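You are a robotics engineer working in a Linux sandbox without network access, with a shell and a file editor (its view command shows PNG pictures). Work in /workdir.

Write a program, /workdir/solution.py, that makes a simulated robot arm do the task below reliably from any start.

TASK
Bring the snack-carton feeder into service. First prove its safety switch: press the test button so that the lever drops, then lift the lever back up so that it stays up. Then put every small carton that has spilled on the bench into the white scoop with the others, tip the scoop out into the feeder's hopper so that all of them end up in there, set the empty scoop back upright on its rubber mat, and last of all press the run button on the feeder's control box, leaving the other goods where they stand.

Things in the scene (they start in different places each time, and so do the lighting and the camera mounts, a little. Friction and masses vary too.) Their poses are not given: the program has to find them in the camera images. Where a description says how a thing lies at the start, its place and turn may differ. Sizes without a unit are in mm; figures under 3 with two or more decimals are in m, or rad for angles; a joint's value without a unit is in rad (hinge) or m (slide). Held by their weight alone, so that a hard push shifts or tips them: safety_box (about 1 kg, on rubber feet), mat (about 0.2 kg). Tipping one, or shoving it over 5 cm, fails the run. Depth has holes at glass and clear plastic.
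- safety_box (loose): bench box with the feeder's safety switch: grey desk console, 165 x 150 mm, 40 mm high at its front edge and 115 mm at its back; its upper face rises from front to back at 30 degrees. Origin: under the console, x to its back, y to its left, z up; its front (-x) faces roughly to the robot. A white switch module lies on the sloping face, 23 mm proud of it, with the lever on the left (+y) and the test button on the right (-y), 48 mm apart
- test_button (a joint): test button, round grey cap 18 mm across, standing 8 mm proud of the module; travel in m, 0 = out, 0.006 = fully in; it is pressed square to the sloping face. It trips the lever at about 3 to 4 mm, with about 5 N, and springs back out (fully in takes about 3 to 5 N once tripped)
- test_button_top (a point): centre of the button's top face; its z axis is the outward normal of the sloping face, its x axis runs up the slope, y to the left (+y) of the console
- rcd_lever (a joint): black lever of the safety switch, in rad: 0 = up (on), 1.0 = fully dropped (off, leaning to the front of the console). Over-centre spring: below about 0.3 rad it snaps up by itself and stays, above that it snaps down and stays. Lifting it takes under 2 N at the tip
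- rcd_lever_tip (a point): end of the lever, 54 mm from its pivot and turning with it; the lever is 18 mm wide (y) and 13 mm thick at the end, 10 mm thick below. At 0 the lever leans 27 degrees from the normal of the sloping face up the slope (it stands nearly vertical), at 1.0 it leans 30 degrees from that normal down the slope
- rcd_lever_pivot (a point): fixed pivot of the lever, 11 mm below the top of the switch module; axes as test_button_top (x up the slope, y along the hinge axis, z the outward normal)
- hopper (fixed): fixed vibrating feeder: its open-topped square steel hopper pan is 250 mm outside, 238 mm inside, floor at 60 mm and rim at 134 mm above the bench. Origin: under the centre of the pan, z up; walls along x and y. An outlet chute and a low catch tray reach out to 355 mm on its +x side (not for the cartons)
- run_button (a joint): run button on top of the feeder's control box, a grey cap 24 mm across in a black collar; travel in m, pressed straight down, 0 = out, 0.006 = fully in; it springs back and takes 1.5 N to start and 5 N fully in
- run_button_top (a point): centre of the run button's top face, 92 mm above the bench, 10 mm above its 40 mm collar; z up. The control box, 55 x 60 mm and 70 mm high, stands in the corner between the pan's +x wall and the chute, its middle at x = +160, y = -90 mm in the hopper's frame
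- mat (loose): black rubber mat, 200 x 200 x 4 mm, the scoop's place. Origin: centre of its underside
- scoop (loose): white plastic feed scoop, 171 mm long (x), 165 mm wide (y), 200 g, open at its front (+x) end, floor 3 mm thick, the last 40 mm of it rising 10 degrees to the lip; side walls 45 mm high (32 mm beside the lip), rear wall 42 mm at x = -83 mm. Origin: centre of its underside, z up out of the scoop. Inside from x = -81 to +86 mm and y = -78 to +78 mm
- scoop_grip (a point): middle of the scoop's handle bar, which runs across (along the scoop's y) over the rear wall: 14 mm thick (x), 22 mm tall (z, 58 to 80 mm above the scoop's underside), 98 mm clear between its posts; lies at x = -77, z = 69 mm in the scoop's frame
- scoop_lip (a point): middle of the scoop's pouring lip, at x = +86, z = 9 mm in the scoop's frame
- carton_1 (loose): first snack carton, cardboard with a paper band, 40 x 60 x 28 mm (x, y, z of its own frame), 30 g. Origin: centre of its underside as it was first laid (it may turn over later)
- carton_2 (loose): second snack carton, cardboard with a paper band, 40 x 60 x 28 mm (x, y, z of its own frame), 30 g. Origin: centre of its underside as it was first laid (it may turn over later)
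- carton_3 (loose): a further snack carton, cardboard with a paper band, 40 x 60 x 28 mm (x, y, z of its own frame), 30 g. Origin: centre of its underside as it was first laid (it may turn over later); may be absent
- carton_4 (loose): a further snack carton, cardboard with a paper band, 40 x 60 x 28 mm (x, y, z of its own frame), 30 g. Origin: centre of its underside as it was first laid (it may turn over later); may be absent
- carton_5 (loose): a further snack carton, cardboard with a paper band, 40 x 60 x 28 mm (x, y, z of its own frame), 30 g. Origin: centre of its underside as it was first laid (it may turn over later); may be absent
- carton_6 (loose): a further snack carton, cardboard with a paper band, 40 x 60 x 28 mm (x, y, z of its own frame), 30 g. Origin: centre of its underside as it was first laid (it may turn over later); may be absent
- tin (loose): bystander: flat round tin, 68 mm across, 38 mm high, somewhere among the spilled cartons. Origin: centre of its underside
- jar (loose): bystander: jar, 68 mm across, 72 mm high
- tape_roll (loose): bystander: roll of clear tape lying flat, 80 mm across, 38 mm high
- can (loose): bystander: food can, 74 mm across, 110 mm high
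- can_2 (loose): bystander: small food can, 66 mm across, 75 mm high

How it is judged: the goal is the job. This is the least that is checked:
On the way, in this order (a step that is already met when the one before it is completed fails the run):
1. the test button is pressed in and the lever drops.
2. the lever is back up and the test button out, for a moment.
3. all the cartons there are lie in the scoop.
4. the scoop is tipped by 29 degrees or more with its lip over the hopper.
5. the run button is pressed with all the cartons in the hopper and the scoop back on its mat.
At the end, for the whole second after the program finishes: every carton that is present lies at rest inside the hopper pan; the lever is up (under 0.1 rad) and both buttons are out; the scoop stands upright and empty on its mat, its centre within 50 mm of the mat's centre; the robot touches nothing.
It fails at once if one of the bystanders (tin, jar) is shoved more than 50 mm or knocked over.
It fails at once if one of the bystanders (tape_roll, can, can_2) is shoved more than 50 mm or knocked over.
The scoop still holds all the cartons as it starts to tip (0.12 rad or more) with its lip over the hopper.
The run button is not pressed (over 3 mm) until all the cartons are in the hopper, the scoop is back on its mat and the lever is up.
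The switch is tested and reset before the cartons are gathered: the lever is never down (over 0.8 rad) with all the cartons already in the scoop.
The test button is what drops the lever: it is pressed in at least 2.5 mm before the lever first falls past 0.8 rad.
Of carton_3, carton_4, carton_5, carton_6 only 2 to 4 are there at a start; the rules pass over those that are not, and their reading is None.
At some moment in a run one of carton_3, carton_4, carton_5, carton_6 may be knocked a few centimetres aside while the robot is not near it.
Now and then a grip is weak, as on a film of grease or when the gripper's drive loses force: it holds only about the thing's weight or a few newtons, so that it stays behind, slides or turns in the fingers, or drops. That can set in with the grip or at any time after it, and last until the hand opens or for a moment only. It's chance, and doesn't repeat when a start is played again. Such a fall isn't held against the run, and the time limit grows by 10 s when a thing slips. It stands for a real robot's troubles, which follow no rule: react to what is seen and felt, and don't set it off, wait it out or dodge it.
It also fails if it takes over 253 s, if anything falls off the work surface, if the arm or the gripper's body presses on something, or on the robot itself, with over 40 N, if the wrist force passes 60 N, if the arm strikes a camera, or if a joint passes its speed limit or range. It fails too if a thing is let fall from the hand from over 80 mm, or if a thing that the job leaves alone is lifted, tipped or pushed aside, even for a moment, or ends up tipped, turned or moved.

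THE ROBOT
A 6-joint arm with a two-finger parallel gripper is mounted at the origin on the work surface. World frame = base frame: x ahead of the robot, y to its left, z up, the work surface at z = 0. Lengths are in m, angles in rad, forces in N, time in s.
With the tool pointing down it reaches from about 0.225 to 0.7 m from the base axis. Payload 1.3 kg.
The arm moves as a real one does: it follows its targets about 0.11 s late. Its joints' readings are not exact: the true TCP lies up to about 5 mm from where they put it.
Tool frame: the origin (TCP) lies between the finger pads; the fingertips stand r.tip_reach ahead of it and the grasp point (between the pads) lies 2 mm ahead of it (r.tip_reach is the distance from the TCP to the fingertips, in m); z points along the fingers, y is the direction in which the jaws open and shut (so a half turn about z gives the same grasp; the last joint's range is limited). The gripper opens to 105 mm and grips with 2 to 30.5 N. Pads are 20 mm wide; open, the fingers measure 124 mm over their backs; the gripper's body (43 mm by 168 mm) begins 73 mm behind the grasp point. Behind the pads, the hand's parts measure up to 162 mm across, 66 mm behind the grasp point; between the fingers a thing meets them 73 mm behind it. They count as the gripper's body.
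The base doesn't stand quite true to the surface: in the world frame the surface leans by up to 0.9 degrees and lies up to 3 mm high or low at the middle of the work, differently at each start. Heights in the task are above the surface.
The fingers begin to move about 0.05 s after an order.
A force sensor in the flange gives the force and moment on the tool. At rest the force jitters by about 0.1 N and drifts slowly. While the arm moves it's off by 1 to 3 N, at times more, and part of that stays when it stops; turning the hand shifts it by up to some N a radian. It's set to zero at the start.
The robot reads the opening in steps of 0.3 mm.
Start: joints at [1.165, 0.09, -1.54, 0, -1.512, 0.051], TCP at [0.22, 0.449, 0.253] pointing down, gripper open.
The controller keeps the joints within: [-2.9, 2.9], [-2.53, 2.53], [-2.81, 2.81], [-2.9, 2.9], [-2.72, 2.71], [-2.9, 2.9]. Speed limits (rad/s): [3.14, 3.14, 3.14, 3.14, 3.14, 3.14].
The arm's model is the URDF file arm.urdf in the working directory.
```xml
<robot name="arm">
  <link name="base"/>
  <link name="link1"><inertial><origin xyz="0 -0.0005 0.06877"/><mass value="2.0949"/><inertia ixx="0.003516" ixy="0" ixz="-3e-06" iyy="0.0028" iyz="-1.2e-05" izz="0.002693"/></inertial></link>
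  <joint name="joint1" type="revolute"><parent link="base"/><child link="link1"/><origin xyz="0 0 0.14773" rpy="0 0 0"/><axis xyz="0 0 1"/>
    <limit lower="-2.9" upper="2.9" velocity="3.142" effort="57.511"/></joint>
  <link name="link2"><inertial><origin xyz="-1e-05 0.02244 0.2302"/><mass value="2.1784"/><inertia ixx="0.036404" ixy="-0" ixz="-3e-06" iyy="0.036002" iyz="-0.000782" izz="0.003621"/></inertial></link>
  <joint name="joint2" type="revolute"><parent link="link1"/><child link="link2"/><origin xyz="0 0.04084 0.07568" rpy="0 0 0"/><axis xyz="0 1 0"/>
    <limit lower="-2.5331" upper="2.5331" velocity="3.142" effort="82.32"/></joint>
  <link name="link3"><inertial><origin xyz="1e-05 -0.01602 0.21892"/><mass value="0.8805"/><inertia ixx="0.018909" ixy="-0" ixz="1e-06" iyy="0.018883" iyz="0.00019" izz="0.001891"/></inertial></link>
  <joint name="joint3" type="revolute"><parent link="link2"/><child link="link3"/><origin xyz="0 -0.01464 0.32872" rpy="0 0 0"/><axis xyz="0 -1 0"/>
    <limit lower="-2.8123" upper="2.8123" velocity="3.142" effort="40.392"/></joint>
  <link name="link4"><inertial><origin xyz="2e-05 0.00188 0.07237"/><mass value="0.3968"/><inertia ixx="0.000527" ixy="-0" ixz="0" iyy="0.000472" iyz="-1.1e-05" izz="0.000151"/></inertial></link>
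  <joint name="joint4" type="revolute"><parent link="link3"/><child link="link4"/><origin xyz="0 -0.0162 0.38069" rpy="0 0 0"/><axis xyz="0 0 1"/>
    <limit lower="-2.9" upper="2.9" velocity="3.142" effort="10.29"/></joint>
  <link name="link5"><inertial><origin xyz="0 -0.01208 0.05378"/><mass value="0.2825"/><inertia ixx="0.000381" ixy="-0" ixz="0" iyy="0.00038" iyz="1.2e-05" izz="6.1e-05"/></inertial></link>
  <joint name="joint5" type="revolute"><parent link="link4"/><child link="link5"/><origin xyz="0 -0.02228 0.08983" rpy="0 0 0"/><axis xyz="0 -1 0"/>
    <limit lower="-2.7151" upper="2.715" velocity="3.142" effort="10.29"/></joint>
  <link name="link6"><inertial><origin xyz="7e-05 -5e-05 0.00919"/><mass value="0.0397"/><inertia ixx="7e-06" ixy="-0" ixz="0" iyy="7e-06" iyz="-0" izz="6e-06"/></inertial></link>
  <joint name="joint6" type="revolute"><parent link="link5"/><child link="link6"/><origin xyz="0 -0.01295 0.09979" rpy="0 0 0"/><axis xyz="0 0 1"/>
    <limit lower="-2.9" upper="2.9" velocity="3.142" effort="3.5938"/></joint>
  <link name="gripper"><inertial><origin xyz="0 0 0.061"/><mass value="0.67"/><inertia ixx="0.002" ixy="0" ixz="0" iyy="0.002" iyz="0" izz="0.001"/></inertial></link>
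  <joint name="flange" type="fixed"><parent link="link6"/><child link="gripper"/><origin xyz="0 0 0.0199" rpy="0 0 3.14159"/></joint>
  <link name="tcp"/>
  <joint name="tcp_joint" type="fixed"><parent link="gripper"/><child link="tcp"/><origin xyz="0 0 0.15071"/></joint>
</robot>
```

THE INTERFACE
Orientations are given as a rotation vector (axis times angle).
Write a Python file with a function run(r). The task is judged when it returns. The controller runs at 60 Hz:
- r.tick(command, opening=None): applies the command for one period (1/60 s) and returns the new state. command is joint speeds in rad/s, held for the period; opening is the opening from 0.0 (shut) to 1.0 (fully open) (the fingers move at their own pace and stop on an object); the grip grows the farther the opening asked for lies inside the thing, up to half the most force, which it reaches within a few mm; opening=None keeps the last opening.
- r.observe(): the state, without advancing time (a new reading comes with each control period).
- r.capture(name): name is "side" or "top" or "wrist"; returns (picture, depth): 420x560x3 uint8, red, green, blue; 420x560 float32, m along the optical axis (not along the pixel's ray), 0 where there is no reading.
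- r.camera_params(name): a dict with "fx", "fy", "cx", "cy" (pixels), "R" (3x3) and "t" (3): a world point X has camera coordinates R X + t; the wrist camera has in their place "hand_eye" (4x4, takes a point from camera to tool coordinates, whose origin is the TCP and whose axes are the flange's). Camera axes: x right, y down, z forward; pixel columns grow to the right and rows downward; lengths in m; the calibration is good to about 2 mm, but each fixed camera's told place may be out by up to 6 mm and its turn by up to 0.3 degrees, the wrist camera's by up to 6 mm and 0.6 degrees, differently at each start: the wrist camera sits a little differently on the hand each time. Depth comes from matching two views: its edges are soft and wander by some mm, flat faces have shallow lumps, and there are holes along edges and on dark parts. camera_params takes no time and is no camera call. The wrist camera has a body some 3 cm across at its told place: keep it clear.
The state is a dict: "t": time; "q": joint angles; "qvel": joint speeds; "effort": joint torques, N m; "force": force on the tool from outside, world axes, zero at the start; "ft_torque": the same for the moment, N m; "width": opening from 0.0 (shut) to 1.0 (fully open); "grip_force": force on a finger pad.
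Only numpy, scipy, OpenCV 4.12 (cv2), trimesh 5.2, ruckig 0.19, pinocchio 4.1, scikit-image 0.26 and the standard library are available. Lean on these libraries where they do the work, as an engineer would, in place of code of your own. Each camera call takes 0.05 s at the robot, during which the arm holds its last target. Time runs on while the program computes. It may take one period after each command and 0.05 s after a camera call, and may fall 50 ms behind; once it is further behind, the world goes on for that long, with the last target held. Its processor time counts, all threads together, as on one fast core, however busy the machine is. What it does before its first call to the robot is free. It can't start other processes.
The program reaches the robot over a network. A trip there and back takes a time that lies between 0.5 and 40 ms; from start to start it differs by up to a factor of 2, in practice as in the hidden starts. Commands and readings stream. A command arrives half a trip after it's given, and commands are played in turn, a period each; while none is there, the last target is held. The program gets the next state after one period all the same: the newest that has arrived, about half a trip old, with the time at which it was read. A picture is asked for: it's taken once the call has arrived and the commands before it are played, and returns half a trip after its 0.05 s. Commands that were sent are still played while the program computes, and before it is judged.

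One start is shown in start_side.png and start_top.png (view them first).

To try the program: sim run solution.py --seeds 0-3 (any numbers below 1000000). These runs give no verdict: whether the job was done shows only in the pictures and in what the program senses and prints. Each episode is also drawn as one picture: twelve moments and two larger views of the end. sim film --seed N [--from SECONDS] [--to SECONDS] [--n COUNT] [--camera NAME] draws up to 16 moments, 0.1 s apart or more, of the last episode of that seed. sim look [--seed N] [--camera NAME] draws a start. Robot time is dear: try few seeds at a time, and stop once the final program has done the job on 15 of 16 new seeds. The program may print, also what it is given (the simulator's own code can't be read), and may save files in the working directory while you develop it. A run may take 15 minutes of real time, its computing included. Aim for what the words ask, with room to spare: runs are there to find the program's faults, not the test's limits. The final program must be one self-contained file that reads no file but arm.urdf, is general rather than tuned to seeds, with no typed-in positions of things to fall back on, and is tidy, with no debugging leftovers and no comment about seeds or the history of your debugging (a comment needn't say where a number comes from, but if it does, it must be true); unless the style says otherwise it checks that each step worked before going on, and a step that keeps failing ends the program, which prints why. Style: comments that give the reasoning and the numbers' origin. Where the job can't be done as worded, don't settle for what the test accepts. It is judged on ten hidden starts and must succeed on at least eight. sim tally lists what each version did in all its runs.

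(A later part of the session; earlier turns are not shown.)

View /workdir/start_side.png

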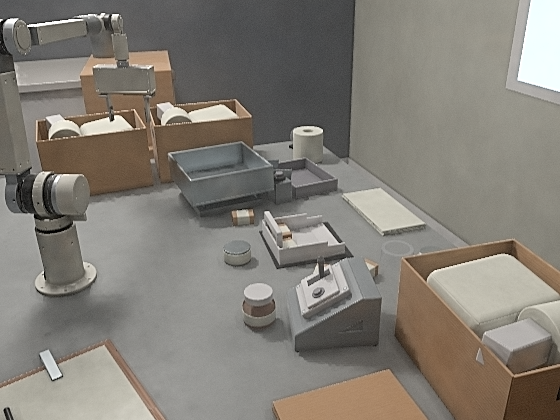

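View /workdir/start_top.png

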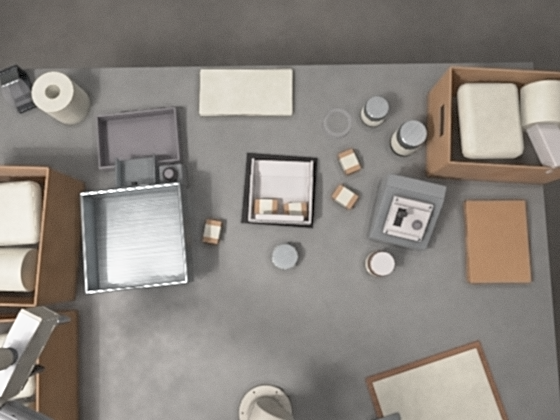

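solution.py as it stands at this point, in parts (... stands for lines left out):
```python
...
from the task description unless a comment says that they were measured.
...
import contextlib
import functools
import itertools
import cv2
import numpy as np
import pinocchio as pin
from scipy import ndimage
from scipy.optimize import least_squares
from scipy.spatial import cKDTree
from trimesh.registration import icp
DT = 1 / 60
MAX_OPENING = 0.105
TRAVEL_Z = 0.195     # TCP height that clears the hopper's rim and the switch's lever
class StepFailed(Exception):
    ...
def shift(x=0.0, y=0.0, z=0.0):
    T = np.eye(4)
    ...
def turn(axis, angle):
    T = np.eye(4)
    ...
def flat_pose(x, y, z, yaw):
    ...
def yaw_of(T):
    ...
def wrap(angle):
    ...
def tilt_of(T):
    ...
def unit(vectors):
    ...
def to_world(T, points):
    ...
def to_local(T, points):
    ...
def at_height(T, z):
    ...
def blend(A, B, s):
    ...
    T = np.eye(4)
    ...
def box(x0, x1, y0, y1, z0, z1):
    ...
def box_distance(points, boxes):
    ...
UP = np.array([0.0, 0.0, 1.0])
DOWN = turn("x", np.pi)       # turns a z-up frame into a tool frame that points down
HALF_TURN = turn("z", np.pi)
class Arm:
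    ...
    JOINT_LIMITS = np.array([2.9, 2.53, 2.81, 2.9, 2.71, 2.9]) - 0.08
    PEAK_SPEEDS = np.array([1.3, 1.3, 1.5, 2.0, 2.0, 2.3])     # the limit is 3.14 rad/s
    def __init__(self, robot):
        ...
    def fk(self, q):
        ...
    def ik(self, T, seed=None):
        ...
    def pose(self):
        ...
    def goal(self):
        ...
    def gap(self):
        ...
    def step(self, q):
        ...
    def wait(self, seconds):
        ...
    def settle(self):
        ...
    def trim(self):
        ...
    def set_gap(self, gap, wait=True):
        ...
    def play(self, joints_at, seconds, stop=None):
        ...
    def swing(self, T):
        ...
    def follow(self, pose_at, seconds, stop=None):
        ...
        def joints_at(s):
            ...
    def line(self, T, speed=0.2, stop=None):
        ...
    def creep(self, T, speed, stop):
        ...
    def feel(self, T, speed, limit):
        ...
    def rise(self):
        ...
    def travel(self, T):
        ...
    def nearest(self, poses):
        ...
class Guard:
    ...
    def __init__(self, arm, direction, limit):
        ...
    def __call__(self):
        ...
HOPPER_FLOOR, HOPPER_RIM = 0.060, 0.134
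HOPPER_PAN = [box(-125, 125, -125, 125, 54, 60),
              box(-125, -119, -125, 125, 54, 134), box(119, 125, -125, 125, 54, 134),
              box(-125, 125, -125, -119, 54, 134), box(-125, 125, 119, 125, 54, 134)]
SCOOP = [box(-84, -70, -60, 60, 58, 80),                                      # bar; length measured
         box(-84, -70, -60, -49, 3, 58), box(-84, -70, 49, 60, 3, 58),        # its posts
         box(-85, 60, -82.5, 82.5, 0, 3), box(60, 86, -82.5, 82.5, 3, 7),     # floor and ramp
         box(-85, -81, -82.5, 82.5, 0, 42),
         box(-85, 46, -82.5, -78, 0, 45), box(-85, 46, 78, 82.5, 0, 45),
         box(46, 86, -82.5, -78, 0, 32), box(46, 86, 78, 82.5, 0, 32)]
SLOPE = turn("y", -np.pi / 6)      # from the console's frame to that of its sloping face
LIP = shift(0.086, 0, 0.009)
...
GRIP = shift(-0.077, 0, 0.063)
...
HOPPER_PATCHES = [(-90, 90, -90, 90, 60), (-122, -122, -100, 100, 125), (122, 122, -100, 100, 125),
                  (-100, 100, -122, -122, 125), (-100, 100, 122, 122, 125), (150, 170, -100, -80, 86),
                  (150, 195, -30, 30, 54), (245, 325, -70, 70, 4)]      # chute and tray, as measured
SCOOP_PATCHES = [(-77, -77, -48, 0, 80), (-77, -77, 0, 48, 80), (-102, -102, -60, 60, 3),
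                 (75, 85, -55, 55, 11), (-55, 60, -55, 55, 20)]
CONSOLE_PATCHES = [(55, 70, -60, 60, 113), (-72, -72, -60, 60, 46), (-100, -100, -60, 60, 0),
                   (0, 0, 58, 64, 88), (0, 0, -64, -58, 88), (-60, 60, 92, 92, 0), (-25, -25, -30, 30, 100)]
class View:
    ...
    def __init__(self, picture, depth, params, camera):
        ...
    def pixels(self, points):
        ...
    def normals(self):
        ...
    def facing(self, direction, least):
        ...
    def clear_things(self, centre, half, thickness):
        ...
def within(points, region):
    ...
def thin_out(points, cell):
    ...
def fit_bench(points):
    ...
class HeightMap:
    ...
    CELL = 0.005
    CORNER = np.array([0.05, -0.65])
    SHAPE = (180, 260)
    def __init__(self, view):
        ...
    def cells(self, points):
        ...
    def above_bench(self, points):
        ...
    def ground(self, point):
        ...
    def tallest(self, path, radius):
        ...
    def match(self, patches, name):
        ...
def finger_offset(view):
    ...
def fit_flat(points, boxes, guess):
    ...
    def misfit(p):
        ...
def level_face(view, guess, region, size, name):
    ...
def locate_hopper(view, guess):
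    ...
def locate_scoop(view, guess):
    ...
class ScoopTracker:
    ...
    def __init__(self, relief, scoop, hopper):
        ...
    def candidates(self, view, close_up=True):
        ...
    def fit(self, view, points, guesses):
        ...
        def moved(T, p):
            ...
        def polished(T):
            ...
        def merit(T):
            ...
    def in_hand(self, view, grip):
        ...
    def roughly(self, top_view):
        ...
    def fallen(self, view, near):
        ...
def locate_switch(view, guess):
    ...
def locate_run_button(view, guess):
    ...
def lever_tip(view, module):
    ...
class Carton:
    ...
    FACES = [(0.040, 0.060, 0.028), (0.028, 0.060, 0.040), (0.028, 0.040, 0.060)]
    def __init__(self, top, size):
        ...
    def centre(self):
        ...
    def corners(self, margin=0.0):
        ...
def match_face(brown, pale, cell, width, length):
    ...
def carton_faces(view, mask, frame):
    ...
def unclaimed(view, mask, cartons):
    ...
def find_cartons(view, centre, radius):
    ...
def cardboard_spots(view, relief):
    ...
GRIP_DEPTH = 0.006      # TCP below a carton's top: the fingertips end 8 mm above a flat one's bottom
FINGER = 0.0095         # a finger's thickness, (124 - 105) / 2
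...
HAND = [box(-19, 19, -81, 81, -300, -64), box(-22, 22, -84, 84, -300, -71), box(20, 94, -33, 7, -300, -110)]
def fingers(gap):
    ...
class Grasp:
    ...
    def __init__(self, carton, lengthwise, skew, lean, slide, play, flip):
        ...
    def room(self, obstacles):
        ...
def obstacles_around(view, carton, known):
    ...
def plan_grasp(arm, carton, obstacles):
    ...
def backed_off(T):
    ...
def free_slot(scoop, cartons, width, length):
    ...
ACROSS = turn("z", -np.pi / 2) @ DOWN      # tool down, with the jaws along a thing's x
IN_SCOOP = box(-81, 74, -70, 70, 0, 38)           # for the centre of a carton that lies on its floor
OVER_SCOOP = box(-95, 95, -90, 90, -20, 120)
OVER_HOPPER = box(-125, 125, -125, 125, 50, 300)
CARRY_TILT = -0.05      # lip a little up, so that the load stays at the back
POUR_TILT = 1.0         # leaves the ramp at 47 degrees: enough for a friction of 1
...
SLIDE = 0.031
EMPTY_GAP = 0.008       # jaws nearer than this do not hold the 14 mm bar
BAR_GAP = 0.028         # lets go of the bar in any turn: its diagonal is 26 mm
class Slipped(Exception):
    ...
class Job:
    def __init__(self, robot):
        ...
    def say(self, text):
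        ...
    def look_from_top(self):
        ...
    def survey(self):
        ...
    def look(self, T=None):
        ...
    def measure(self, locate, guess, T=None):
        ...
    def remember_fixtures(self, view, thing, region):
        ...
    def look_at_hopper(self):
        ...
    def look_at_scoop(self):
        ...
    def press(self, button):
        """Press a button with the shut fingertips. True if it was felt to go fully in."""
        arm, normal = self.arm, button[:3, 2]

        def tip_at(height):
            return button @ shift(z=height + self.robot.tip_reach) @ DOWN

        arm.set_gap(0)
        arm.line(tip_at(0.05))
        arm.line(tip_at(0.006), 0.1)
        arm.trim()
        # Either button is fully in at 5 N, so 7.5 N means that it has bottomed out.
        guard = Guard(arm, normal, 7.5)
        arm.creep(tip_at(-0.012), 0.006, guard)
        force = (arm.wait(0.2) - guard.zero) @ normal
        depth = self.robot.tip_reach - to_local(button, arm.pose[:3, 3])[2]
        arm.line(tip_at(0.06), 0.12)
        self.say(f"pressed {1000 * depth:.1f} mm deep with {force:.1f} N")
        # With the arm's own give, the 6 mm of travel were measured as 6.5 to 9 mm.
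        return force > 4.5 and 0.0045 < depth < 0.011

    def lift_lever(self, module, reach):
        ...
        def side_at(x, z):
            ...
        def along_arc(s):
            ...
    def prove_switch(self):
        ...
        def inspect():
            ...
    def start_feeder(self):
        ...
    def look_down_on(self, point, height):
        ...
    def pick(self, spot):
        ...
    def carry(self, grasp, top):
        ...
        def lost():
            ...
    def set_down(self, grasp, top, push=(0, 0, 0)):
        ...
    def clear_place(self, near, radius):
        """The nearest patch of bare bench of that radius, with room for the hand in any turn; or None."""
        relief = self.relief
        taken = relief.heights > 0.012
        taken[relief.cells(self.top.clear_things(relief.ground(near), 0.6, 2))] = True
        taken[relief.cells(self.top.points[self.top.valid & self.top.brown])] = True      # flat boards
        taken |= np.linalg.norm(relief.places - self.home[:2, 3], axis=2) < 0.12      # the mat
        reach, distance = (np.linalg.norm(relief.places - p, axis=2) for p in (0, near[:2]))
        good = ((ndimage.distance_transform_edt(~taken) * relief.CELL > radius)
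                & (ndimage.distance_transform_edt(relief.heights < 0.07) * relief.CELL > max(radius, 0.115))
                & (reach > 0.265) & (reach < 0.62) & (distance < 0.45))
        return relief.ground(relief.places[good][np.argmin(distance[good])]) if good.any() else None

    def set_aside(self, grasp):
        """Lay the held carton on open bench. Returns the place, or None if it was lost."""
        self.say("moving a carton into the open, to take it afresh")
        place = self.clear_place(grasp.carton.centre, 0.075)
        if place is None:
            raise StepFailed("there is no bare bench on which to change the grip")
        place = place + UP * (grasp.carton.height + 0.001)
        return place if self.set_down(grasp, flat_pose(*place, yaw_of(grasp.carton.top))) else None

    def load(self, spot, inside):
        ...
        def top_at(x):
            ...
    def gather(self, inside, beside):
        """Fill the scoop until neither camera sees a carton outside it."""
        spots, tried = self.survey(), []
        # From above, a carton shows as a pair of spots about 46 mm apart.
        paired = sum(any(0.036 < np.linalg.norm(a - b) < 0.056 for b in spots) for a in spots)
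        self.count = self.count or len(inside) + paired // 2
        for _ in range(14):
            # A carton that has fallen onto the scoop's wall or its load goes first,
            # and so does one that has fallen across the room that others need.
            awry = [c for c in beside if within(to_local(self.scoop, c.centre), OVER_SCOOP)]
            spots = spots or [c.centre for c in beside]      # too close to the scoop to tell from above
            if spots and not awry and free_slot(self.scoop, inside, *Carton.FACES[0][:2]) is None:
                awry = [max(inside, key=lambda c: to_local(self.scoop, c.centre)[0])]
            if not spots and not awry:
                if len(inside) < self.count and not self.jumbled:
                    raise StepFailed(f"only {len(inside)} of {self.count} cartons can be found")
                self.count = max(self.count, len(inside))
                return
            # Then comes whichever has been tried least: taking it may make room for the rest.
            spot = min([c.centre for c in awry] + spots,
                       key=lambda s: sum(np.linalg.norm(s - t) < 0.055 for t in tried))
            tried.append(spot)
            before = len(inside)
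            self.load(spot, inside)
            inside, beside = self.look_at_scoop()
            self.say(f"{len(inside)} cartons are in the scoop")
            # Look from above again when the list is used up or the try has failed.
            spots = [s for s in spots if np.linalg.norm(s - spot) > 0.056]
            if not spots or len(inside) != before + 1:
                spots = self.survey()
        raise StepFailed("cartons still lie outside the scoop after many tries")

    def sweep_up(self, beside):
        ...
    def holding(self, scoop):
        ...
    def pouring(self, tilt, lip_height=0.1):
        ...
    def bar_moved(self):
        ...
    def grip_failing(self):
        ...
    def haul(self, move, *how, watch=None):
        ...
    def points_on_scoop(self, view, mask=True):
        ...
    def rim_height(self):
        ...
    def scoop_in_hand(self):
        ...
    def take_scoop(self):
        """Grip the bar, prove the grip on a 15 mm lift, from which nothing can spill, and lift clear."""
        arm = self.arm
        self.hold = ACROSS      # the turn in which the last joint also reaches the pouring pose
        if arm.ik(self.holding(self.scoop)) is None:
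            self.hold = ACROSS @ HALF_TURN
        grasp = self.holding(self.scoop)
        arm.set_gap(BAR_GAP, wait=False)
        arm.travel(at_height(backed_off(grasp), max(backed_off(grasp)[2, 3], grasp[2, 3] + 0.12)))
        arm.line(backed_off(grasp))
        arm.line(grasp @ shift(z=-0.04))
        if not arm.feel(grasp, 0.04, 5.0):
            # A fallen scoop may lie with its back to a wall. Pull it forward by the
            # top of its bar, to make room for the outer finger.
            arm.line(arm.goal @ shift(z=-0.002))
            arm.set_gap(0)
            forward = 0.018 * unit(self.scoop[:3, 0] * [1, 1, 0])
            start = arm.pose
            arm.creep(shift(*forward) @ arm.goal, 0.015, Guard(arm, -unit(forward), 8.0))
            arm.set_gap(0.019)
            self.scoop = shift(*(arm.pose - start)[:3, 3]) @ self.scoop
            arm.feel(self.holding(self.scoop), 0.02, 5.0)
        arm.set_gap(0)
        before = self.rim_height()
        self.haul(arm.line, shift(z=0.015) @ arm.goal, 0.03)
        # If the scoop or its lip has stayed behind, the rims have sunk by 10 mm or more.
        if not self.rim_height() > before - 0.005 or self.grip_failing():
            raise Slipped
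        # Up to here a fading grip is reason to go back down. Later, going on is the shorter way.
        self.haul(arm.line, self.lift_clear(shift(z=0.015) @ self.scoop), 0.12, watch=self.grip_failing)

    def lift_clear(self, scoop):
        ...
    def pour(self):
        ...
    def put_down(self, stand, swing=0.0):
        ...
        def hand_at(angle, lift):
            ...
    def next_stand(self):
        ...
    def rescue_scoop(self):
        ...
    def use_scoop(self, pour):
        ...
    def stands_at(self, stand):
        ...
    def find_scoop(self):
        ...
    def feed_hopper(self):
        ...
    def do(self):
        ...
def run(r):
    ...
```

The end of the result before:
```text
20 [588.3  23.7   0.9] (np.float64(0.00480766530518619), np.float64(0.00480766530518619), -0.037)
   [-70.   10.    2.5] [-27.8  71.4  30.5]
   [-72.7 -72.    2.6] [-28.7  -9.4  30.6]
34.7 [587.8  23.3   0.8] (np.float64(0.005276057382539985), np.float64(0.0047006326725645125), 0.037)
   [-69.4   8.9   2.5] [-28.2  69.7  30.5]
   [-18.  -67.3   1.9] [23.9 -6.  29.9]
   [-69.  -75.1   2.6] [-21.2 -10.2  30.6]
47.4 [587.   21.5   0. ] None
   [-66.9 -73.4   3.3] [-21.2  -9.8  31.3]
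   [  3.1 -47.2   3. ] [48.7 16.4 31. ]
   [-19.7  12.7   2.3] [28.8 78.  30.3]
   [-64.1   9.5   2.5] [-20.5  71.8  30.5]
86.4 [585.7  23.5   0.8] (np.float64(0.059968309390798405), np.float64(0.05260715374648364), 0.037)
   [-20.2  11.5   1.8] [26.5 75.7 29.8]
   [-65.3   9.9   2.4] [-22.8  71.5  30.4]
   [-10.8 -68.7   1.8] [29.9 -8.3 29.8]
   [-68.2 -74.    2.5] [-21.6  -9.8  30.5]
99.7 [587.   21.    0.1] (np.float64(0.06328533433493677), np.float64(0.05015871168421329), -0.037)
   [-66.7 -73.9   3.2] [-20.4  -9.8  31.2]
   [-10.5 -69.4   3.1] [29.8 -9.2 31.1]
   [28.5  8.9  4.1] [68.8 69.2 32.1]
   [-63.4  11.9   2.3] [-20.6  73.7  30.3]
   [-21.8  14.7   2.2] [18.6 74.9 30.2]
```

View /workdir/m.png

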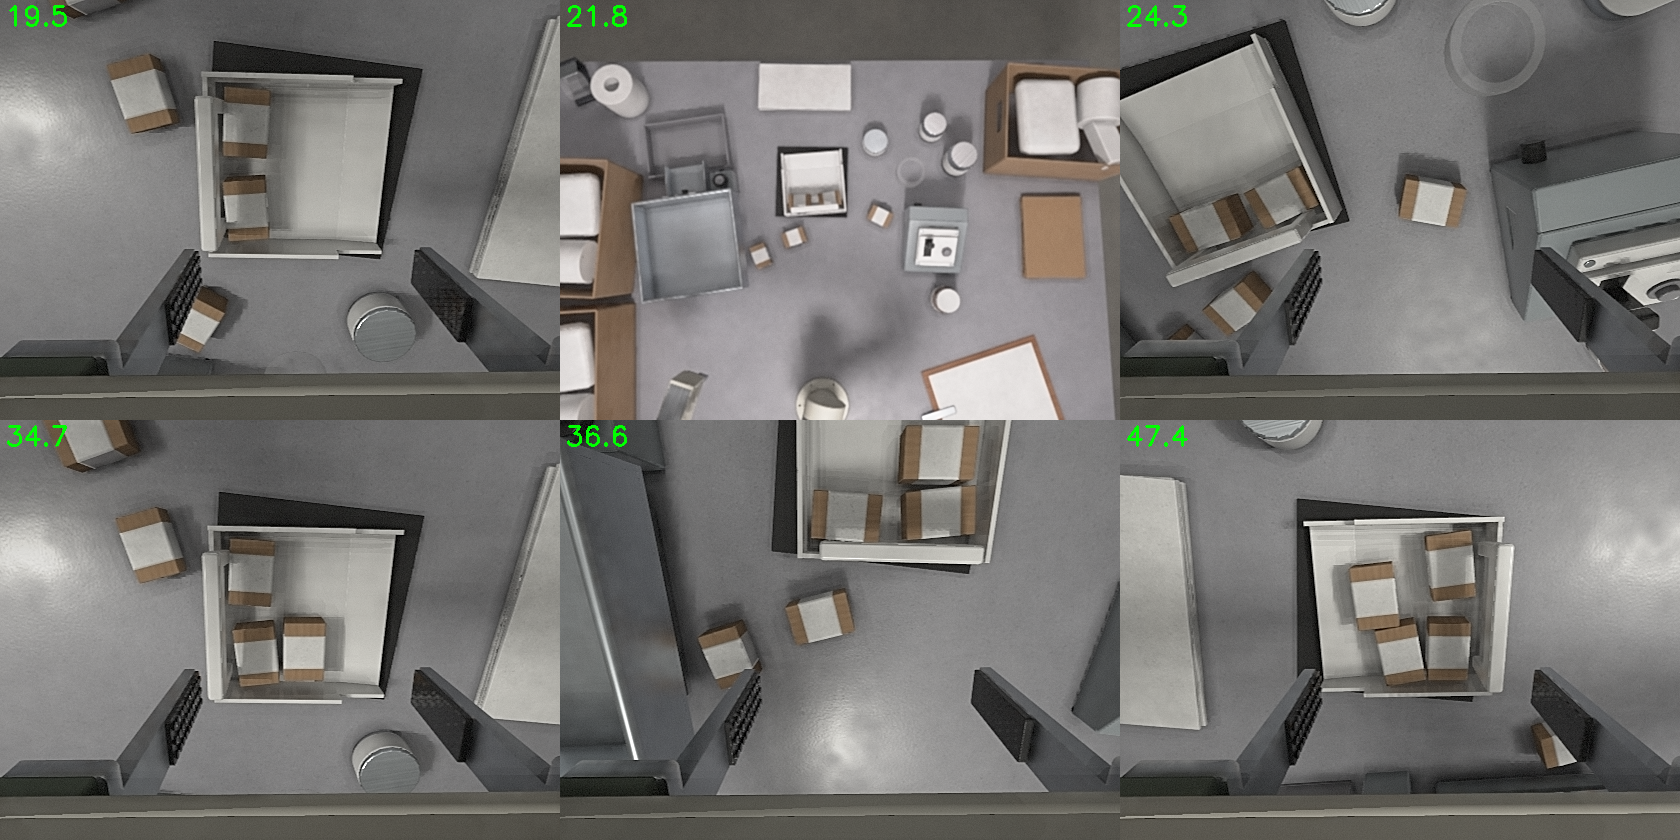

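```bash
cd /workdir; python - <<'E'
def rep(a,b):
    global s
    assert a in s,a
    s=s.replace(a,b)
s=open('src/d_job.py').read()
rep('''        for _ in range(14):
''','''        for _ in range(14):
            if not spots:      # the load itself may have been knocked while the arm was away
                inside, beside = self.look_at_scoop()
''')
rep('''        return relief.ground(relief.places[good][np.argmin(distance[good])]) if good.any() else None''','''        if not good.any():
            return None
        # The top camera may have the bench 6 mm too high or low. The wrist camera's
        # reading of the scoop on its 4 mm mat tells by how much.
        error = relief.ground(self.home[:3, 3])[2] - (self.home[2, 3] - 0.004)
        return relief.ground(relief.places[good][np.argmin(distance[good])]) - UP * error''')
rep("(grasp.carton.height + 0.001)","(grasp.carton.height + 0.003)      # let go just short of the bench")
rep('''were measured as 6.5 to 9 mm.
        return force > 4.5 and 0.0045 < depth < 0.011''','''were measured as 5 to 10 mm.
        return force > 4.5 and 0.004 < depth < 0.0115''')
rep("With the arm's own give, the","With the arm's give and errors, the")
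rep("before - 0.005 or","before - 0.006 or")
open('src/d_job.py','w').write(s)
E
cat src/[a-d]_*.py > solution.py; sed -n 1,135p solution.py | grep -n -e import ; grep -c "Rotation" solution.py; time sim run solution.py --seeds 200-207 | tee f2.txt | grep -v -e drawn -e lever
```

```text
15:import contextlib
16:import functools
17:import itertools
19:import cv2
20:import numpy as np
21:import pinocchio as pin
22:from scipy import ndimage
23:from scipy.optimize import least_squares
24:from scipy.spatial import cKDTree
25:from trimesh.registration import icp
0
seed 200: ran (102.67 s, 3.55 s of it while the program computed)
  peaks (forces smoothed over 0.04 s; joint_speed as a share of its limit): {'wrist_N': 11.28, 'joint_speed': 0.73}
  printed:
      10.5 s  pressed 7.1 mm deep with 9.8 N
      35.4 s  3 cartons are in the scoop
      41.3 s  the carton slipped out of the fingers
      43.9 s  3 cartons are in the scoop
      58.6 s  4 cartons are in the scoop
      93.1 s  no carton is left outside the hopper; 4 of 4 show whole in it
      93.1 s  the scoop is back on its mat, empty
     100.8 s  pressed 6.8 mm deep with 8.7 N
    Done: the feeder is in service.
seed 201: ran (123.08 s, 4.65 s of it while the program computed)
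  peaks (forces smoothed over 0.04 s; joint_speed as a share of its limit): {'wrist_N': 10.73, 'joint_speed': 0.73}
  printed:
      11.0 s  pressed 9.0 mm deep with 8.1 N
      34.9 s  3 cartons are in the scoop
      47.3 s  4 cartons are in the scoop
      60.7 s  5 cartons are in the scoop
      62.5 s  no carton at [0.41 0.16]
      64.4 s  5 cartons are in the scoop
      80.5 s  6 cartons are in the scoop
     113.8 s  no carton is left outside the hopper; 6 of 6 show whole in it
     113.8 s  the scoop is back on its mat, empty
     121.2 s  pressed 6.8 mm deep with 9.1 N
    Done: the feeder is in service.
seed 202: ran (132.21 s, 4.76 s of it while the program computed)
  peaks (forces smoothed over 0.04 s; joint_speed as a share of its limit): {'wrist_N': 13.73, 'joint_speed': 0.73}
  printed:
      10.6 s  pressed 9.0 mm deep with 7.9 N
      34.6 s  3 cartons are in the scoop
      40.2 s  moving a carton into the open, to take it afresh
      57.0 s  2 cartons are in the scoop
      67.9 s  moving a carton into the open, to take it afresh
      74.8 s  3 cartons are in the scoop
      89.9 s  4 cartons are in the scoop
     123.1 s  no carton is left outside the hopper; 4 of 4 show whole in it
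     123.1 s  the scoop is back on its mat, empty
     130.3 s  pressed 6.7 mm deep with 8.6 N
    Done: the feeder is in service.
seed 203: ran (126.0 s, 5.62 s of it while the program computed)
  peaks (forces smoothed over 0.04 s; joint_speed as a share of its limit): {'wrist_N': 11.27, 'joint_speed': 0.72}
  printed:
      10.0 s  pressed 7.1 mm deep with 8.8 N
      34.5 s  3 cartons are in the scoop
      40.2 s  the carton slipped out of the fingers
      43.0 s  3 cartons are in the scoop
      57.9 s  4 cartons are in the scoop
      72.0 s  5 cartons are in the scoop
      84.6 s  6 cartons are in the scoop
     115.9 s  no carton is left outside the hopper; 5 of 6 show whole in it
     115.9 s  the scoop is back on its mat, empty
     124.1 s  pressed 6.5 mm deep with 8.8 N
    Done: the feeder is in service.
seed 204: ran (120.92 s, 5.91 s of it while the program computed)
  peaks (forces smoothed over 0.04 s; joint_speed as a share of its limit): {'wrist_N': 11.04, 'joint_speed': 0.73}
  printed:
      10.6 s  pressed 6.5 mm deep with 9.9 N
      34.9 s  3 cartons are in the scoop
      47.0 s  4 cartons are in the scoop
      59.0 s  5 cartons are in the scoop
      72.8 s  6 cartons are in the scoop
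      75.2 s  no room for the hand at the carton at [ 0.66 -0.04]
      77.6 s  6 cartons are in the scoop
     111.9 s  no carton is left outside the hopper; 6 of 6 show whole in it
     111.9 s  the scoop is back on its mat, empty
     119.0 s  pressed 6.2 mm deep with 9.1 N
    Done: the feeder is in service.
seed 205: ran (114.77 s, 4.67 s of it while the program computed)
  peaks (forces smoothed over 0.04 s; joint_speed as a share of its limit): {'wrist_N': 12.29, 'joint_speed': 0.71}
  printed:
      10.2 s  pressed 7.5 mm deep with 10.2 N
      34.3 s  3 cartons are in the scoop
      46.6 s  4 cartons are in the scoop
      59.7 s  5 cartons are in the scoop
      73.3 s  6 cartons are in the scoop
     105.2 s  no carton is left outside the hopper; 6 of 6 show whole in it
     105.2 s  the scoop is back on its mat, empty
     112.9 s  pressed 7.0 mm deep with 9.0 N
    Done: the feeder is in service.
seed 206: ran (119.87 s, 4.04 s of it while the program computed)
  peaks (forces smoothed over 0.04 s; joint_speed as a share of its limit): {'wrist_N': 9.83, 'joint_speed': 0.71}
  printed:
      10.3 s  pressed 7.1 mm deep with 8.4 N
      34.7 s  3 cartons are in the scoop
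      40.8 s  moving a carton into the open, to take it afresh
      58.3 s  4 cartons are in the scoop
      60.2 s  no carton at [ 0.38 -0.22]
      62.0 s  4 cartons are in the scoop
      79.6 s  5 cartons are in the scoop
     110.5 s  no carton is left outside the hopper; 5 of 5 show whole in it
     110.5 s  the scoop is back on its mat, empty
     117.9 s  pressed 6.0 mm deep with 9.0 N
    Done: the feeder is in service.
seed 207: ran (136.19 s, 4.34 s of it while the program computed)
  peaks (forces smoothed over 0.04 s; joint_speed as a share of its limit): {'wrist_N': 11.35, 'joint_speed': 0.72}
  printed:
      10.1 s  pressed 8.0 mm deep with 8.0 N
      28.2 s  moving a carton into the open, to take it afresh
      46.2 s  3 cartons are in the scoop
      52.1 s  moving a carton into the open, to take it afresh
      69.0 s  4 cartons are in the scoop
      81.5 s  5 cartons are in the scoop
      94.9 s  6 cartons are in the scoop
     126.9 s  no carton is left outside the hopper; 6 of 6 show whole in it
     126.9 s  the scoop is back on its mat, empty
     134.3 s  pressed 6.9 mm deep with 8.6 N
    Done: the feeder is in service.
8 run

real	5m10.763s
user	0m0.031s
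sys	0m0.026s
```

```bash
cd /workdir; a=$(sim film --seed 202 --from 52.5 --to 57 --n 8 --camera wrist | awk '{print $NF}'); b=$(sim film --seed 204 --from 69.5 --to 77.6 --n 12 --camera wrist | awk '{print $NF}'); c=$(sim film --seed 203 --from 114.8 --to 115.9 --n 4 --camera wrist | awk '{print $NF}'); python -c "
import cv2,numpy as np,sys
I=[cv2.imread(p) for p in sys.argv[1:]];cv2.imwrite('m.png',np.vstack([cv2.resize(i,None,fx=1500/i.shape[1],fy=1500/i.shape[1]) for i in I]))" $a $b $c
```

View /workdir/m.png

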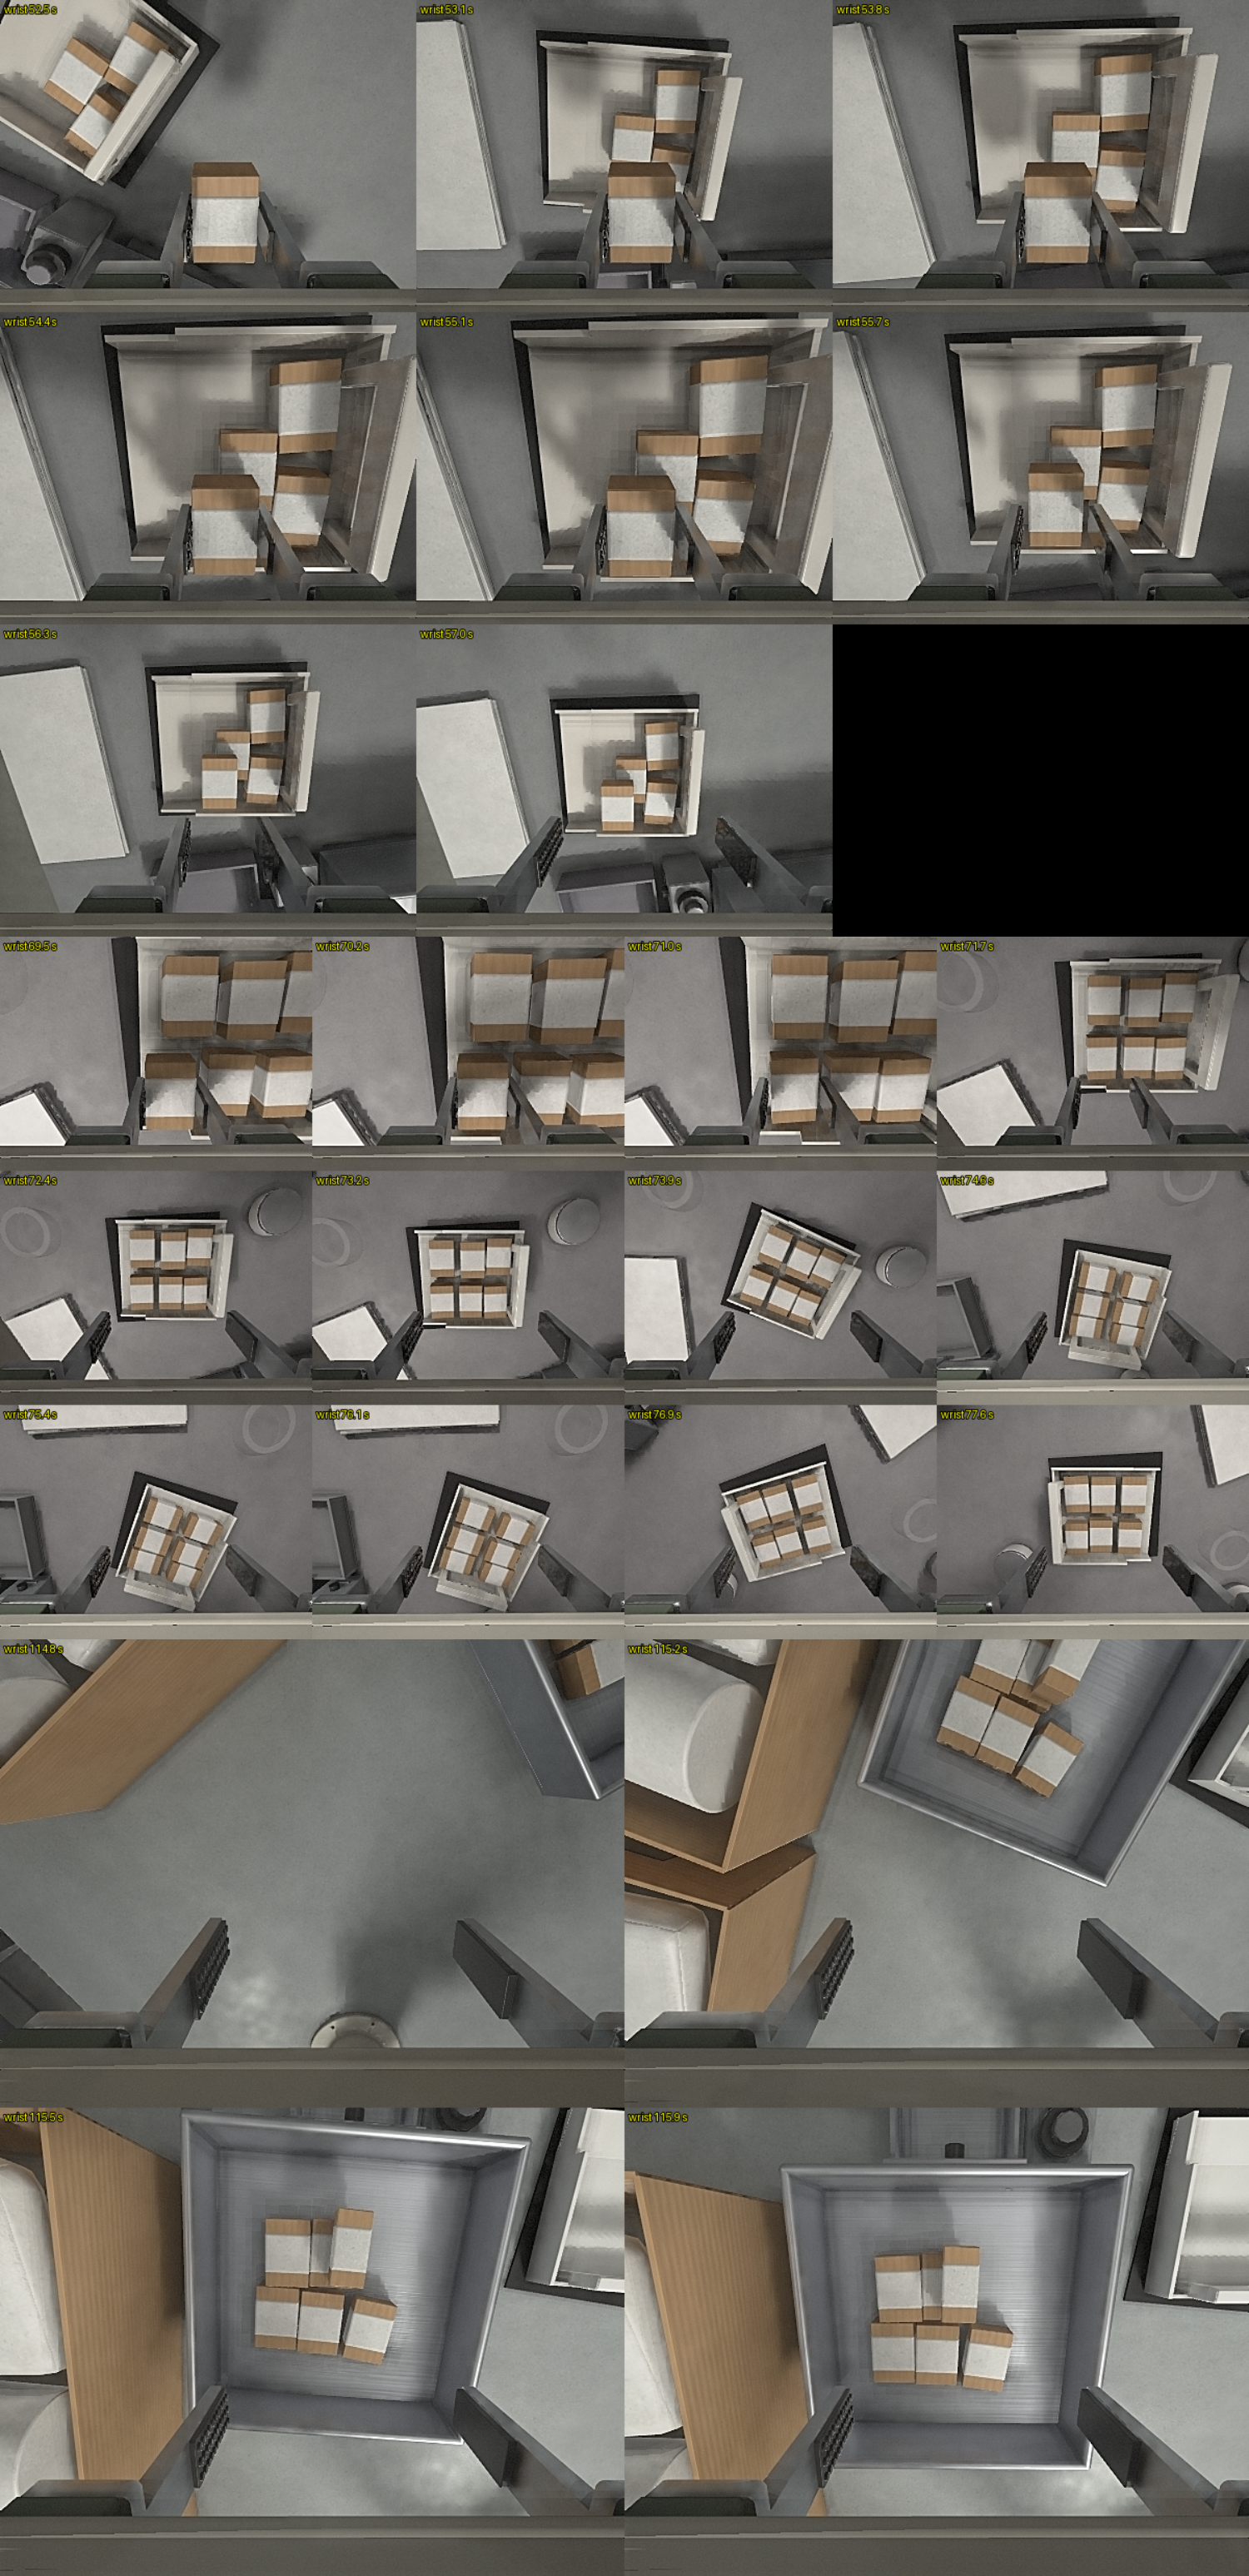

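```bash
cd /workdir; python - <<'E'
def rep(a,b):
    global s
    assert a in s,a
    s=s.replace(a,b)
s=open('src/d_job.py').read()
rep('''            if spots and not awry and free_slot(self.scoop, inside, *Carton.FACES[0][:2]) is None:
                awry = [max(inside, key=lambda c: to_local(self.scoop, c.centre)[0])]
''','''            if spots and not awry:
                awry = in_the_way(self.scoop, inside)
''')
rep("and so does one that has fallen across the room","and so does one that has been knocked into the room")
open('src/d_job.py','w').write(s)
s=open('src/c_plan.py').read()
s+='''def in_the_way(scoop, cartons):
    """If the scoop has no slot though it holds under six: the carton that blocks the most, in a list."""
    size = Carton.FACES[0][:2]
    if len(cartons) >= 6 or free_slot(scoop, cartons, *size):
        return []
    return [min(cartons, key=lambda out: free_slot(scoop, [c for c in cartons if c is not out], *size) or (np.inf,))]


'''
open('src/c_plan.py','w').write(s)
E
cat src/[a-d]_*.py > solution.py; python - <<'E'
exec(open('/workdir/solution.py').read())
def t(P): print([c.top[:2,3] for c in in_the_way(np.eye(4),[Carton(shift(x/1e3,y/1e3,.031),Carton.FACES[0]) for x,y in [(-48,38),(-48,-38)]+P])])
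t([(-4,37),(48,37),(34,-37)]);t([(4,45),(26,-15)]);t([(-4,37),(48,37),(-4,-37),(48,-37)]);t([(4,37)])
E
time sim run solution.py --seeds 300-315 > f3.txt; grep -v -e drawn -e lever -e printed -e 'back on' f3.txt | sed 's/(forces.*limit)//'
```

```text
[array([ 0.034, -0.037])]
[array([ 0.026, -0.015])]
[]
[]
seed 300: ran (102.64 s, 3.9 s of it while the program computed)
  peaks : {'wrist_N': 9.72, 'joint_speed': 0.73}
      10.2 s  pressed 7.4 mm deep with 8.1 N
      34.3 s  3 cartons are in the scoop
      46.8 s  4 cartons are in the scoop
      60.0 s  5 cartons are in the scoop
      92.9 s  no carton is left outside the hopper; 5 of 5 show whole in it
     100.7 s  pressed 6.3 mm deep with 8.9 N
    Done: the feeder is in service.
seed 301: ran (101.88 s, 2.77 s of it while the program computed)
  peaks : {'wrist_N': 10.62, 'joint_speed': 0.73}
      10.2 s  pressed 6.9 mm deep with 7.5 N
      27.8 s  moving a carton into the open, to take it afresh
      46.1 s  3 cartons are in the scoop
      58.8 s  4 cartons are in the scoop
      92.5 s  no carton is left outside the hopper; 3 of 4 show whole in it
      99.9 s  pressed 6.6 mm deep with 9.3 N
    Done: the feeder is in service.
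seed 302: ran (129.78 s, 5.02 s of it while the program computed)
  peaks : {'wrist_N': 12.37, 'joint_speed': 0.72}
      10.7 s  pressed 7.0 mm deep with 10.7 N
      28.9 s  moving a carton into the open, to take it afresh
      48.9 s  3 cartons are in the scoop
      61.4 s  4 cartons are in the scoop
      74.5 s  5 cartons are in the scoop
      87.9 s  6 cartons are in the scoop
     120.0 s  no carton is left outside the hopper; 5 of 6 show whole in it
     127.9 s  pressed 6.5 mm deep with 8.9 N
    Done: the feeder is in service.
seed 303: ran (124.31 s, 4.38 s of it while the program computed)
  peaks : {'wrist_N': 11.82, 'joint_speed': 0.73}
      10.1 s  pressed 6.8 mm deep with 10.6 N
      27.6 s  moving a carton into the open, to take it afresh
      45.3 s  3 cartons are in the scoop
      57.7 s  4 cartons are in the scoop
      63.7 s  moving a carton into the open, to take it afresh
      81.6 s  5 cartons are in the scoop
     114.6 s  no carton is left outside the hopper; 5 of 5 show whole in it
     122.4 s  pressed 6.5 mm deep with 8.5 N
    Done: the feeder is in service.
seed 304: ran (149.42 s, 5.74 s of it while the program computed)
  peaks : {'wrist_N': 9.92, 'joint_speed': 0.73}
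      10.5 s  pressed 6.9 mm deep with 8.8 N
      28.3 s  the carton slipped out of the fingers
      31.0 s  2 cartons are in the scoop
      46.3 s  3 cartons are in the scoop
      58.8 s  4 cartons are in the scoop
      65.0 s  moving a carton into the open, to take it afresh
      82.8 s  5 cartons are in the scoop
      89.0 s  moving a carton into the open, to take it afresh
     106.8 s  6 cartons are in the scoop
     140.1 s  no carton is left outside the hopper; 6 of 6 show whole in it
     147.5 s  pressed 6.3 mm deep with 8.9 N
    Done: the feeder is in service.
seed 305: ran (139.92 s, 6.42 s of it while the program computed)
  peaks : {'wrist_N': 10.39, 'joint_speed': 0.73}
      10.6 s  pressed 7.3 mm deep with 8.3 N
      35.4 s  3 cartons are in the scoop
      47.7 s  4 cartons are in the scoop
      54.9 s  the carton slipped out of the fingers
      57.1 s  4 cartons are in the scoop
      72.4 s  5 cartons are in the scoop
      78.4 s  missed the carton; the jaws are 46 mm apart
      80.9 s  5 cartons are in the scoop
      97.0 s  6 cartons are in the scoop
     130.9 s  no carton is left outside the hopper; 6 of 6 show whole in it
     138.0 s  pressed 6.0 mm deep with 9.1 N
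    Done: the feeder is in service.
seed 306: ran (101.76 s, 3.48 s of it while the program computed)
  peaks : {'wrist_N': 11.06, 'joint_speed': 0.72}
      10.7 s  pressed 8.1 mm deep with 8.1 N
      35.2 s  3 cartons are in the scoop
      47.9 s  4 cartons are in the scoop
      61.6 s  5 cartons are in the scoop
      92.4 s  no carton is left outside the hopper; 5 of 5 show whole in it
      99.9 s  pressed 6.5 mm deep with 8.7 N
    Done: the feeder is in service.
seed 307: ran (149.37 s, 5.38 s of it while the program computed)
  peaks : {'wrist_N': 10.53, 'joint_speed': 0.72}
      10.6 s  pressed 7.0 mm deep with 8.8 N
      28.9 s  missed the carton; the jaws are 45 mm apart
      31.7 s  2 cartons are in the scoop
      47.3 s  3 cartons are in the scoop
      53.8 s  missed the carton; the jaws are 48 mm apart
      56.5 s  3 cartons are in the scoop
      65.6 s  missed the carton; the jaws are 48 mm apart
      68.4 s  3 cartons are in the scoop
      77.6 s  missed the carton; the jaws are 47 mm apart
      80.3 s  3 cartons are in the scoop
      89.5 s  missed the carton; the jaws are 47 mm apart
      92.2 s  3 cartons are in the scoop
     107.9 s  4 cartons are in the scoop
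     140.3 s  no carton is left outside the hopper; 3 of 4 show whole in it
     147.5 s  pressed 6.4 mm deep with 8.9 N
    Done: the feeder is in service.
seed 308: ran (90.8 s, 2.98 s of it while the program computed)
  peaks : {'wrist_N': 11.15, 'joint_speed': 0.73}
      10.3 s  pressed 7.5 mm deep with 7.9 N
      34.1 s  3 cartons are in the scoop
      46.8 s  4 cartons are in the scoop
      81.2 s  no carton is left outside the hopper; 4 of 4 show whole in it
      88.9 s  pressed 6.6 mm deep with 8.8 N
    Done: the feeder is in service.
seed 309: ran (148.61 s, 4.94 s of it while the program computed)
  peaks : {'wrist_N': 11.39, 'joint_speed': 0.72}
      10.7 s  pressed 7.2 mm deep with 10.7 N
      35.0 s  3 cartons are in the scoop
      41.0 s  moving a carton into the open, to take it afresh
      58.8 s  4 cartons are in the scoop
      72.2 s  5 cartons are in the scoop
      78.1 s  moving a carton into the open, to take it afresh
      78.5 s  the carton slipped out of the fingers
      81.0 s  5 cartons are in the scoop
      89.2 s  moving a carton into the open, to take it afresh
     108.0 s  6 cartons are in the scoop
     139.3 s  no carton is left outside the hopper; 6 of 6 show whole in it
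     146.7 s  pressed 6.9 mm deep with 9.0 N
    Done: the feeder is in service.
seed 310: ran (203.71 s, 10.83 s of it while the program computed)
  peaks : {'wrist_N': 11.05, 'joint_speed': 0.73}
      10.2 s  pressed 6.9 mm deep with 7.8 N
      34.1 s  3 cartons are in the scoop
      46.9 s  4 cartons are in the scoop
      53.7 s  moving a carton into the open, to take it afresh
      73.4 s  5 cartons are in the scoop
      79.7 s  missed the carton; the jaws are 47 mm apart
      82.6 s  5 cartons are in the scoop
      91.9 s  missed the carton; the jaws are 46 mm apart
      94.9 s  5 cartons are in the scoop
     104.2 s  missed the carton; the jaws are 47 mm apart
     107.0 s  5 cartons are in the scoop
     116.3 s  missed the carton; the jaws are 49 mm apart
     119.2 s  5 cartons are in the scoop
     128.6 s  missed the carton; the jaws are 48 mm apart
     131.5 s  5 cartons are in the scoop
     140.9 s  missed the carton; the jaws are 48 mm apart
     143.8 s  5 cartons are in the scoop
     159.6 s  6 cartons are in the scoop
     193.9 s  no carton is left outside the hopper; 5 of 6 show whole in it
     201.8 s  pressed 6.4 mm deep with 8.8 N
    Done: the feeder is in service.
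seed 311: ran (90.7 s, 2.98 s of it while the program computed)
  peaks : {'wrist_N': 10.99, 'joint_speed': 0.73}
      10.2 s  pressed 5.9 mm deep with 9.5 N
      35.0 s  3 cartons are in the scoop
      47.8 s  4 cartons are in the scoop
      81.0 s  no carton is left outside the hopper; 4 of 4 show whole in it
      88.8 s  pressed 5.8 mm deep with 8.9 N
    Done: the feeder is in service.
seed 312: ran (88.48 s, 2.62 s of it while the program computed)
  peaks : {'wrist_N': 10.77, 'joint_speed': 0.72}
      10.2 s  pressed 7.3 mm deep with 8.6 N
      34.3 s  3 cartons are in the scoop
      47.3 s  4 cartons are in the scoop
      78.9 s  no carton is left outside the hopper; 4 of 4 show whole in it
      86.5 s  pressed 6.6 mm deep with 8.8 N
    Done: the feeder is in service.
seed 313: ran (96.09 s, 3.23 s of it while the program computed)
  peaks : {'wrist_N': 10.03, 'joint_speed': 0.71}
      10.5 s  pressed 8.8 mm deep with 7.5 N
      33.9 s  3 cartons are in the scoop
      46.9 s  4 cartons are in the scoop
      49.3 s  no carton at [0.22 0.68]
      51.4 s  4 cartons are in the scoop
      83.0 s  no carton at [0.22 0.68]
      86.5 s  no carton is left outside the hopper; 4 of 4 show whole in it
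      94.2 s  pressed 6.8 mm deep with 8.8 N
    Done: the feeder is in service.
seed 314: ran (161.12 s, 7.3 s of it while the program computed)
  peaks : {'wrist_N': 11.06, 'joint_speed': 0.73}
      10.8 s  pressed 8.7 mm deep with 7.9 N
      34.5 s  3 cartons are in the scoop
      46.7 s  4 cartons are in the scoop
      53.0 s  moving a carton into the open, to take it afresh
      59.4 s  3 cartons are in the scoop
      69.0 s  the carton slipped out of the fingers
      71.1 s  3 cartons are in the scoop
      85.5 s  4 cartons are in the scoop
      98.8 s  5 cartons are in the scoop
     112.2 s  6 cartons are in the scoop
     116.8 s  no carton at [0.21 0.69]
     118.8 s  6 cartons are in the scoop
     151.6 s  no carton is left outside the hopper; 6 of 6 show whole in it
     159.2 s  pressed 7.9 mm deep with 9.0 N
    Done: the feeder is in service.
seed 315: ran (135.8 s, 4.39 s of it while the program computed)
  peaks : {'wrist_N': 10.48, 'joint_speed': 0.72}
      10.1 s  pressed 7.5 mm deep with 7.6 N
      27.8 s  moving a carton into the open, to take it afresh
      45.7 s  3 cartons are in the scoop
      57.9 s  4 cartons are in the scoop
      64.2 s  moving a carton into the open, to take it afresh
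      71.8 s  3 cartons are in the scoop
      87.5 s  4 cartons are in the scoop
      92.4 s  no carton at [0.21 0.69]
      94.7 s  4 cartons are in the scoop
     126.8 s  no carton is left outside the hopper; 4 of 4 show whole in it
     133.9 s  pressed 6.9 mm deep with 8.8 N
    Done: the feeder is in service.
16 run

real	10m52.902s
user	0m0.035s
sys	0m0.004s
```

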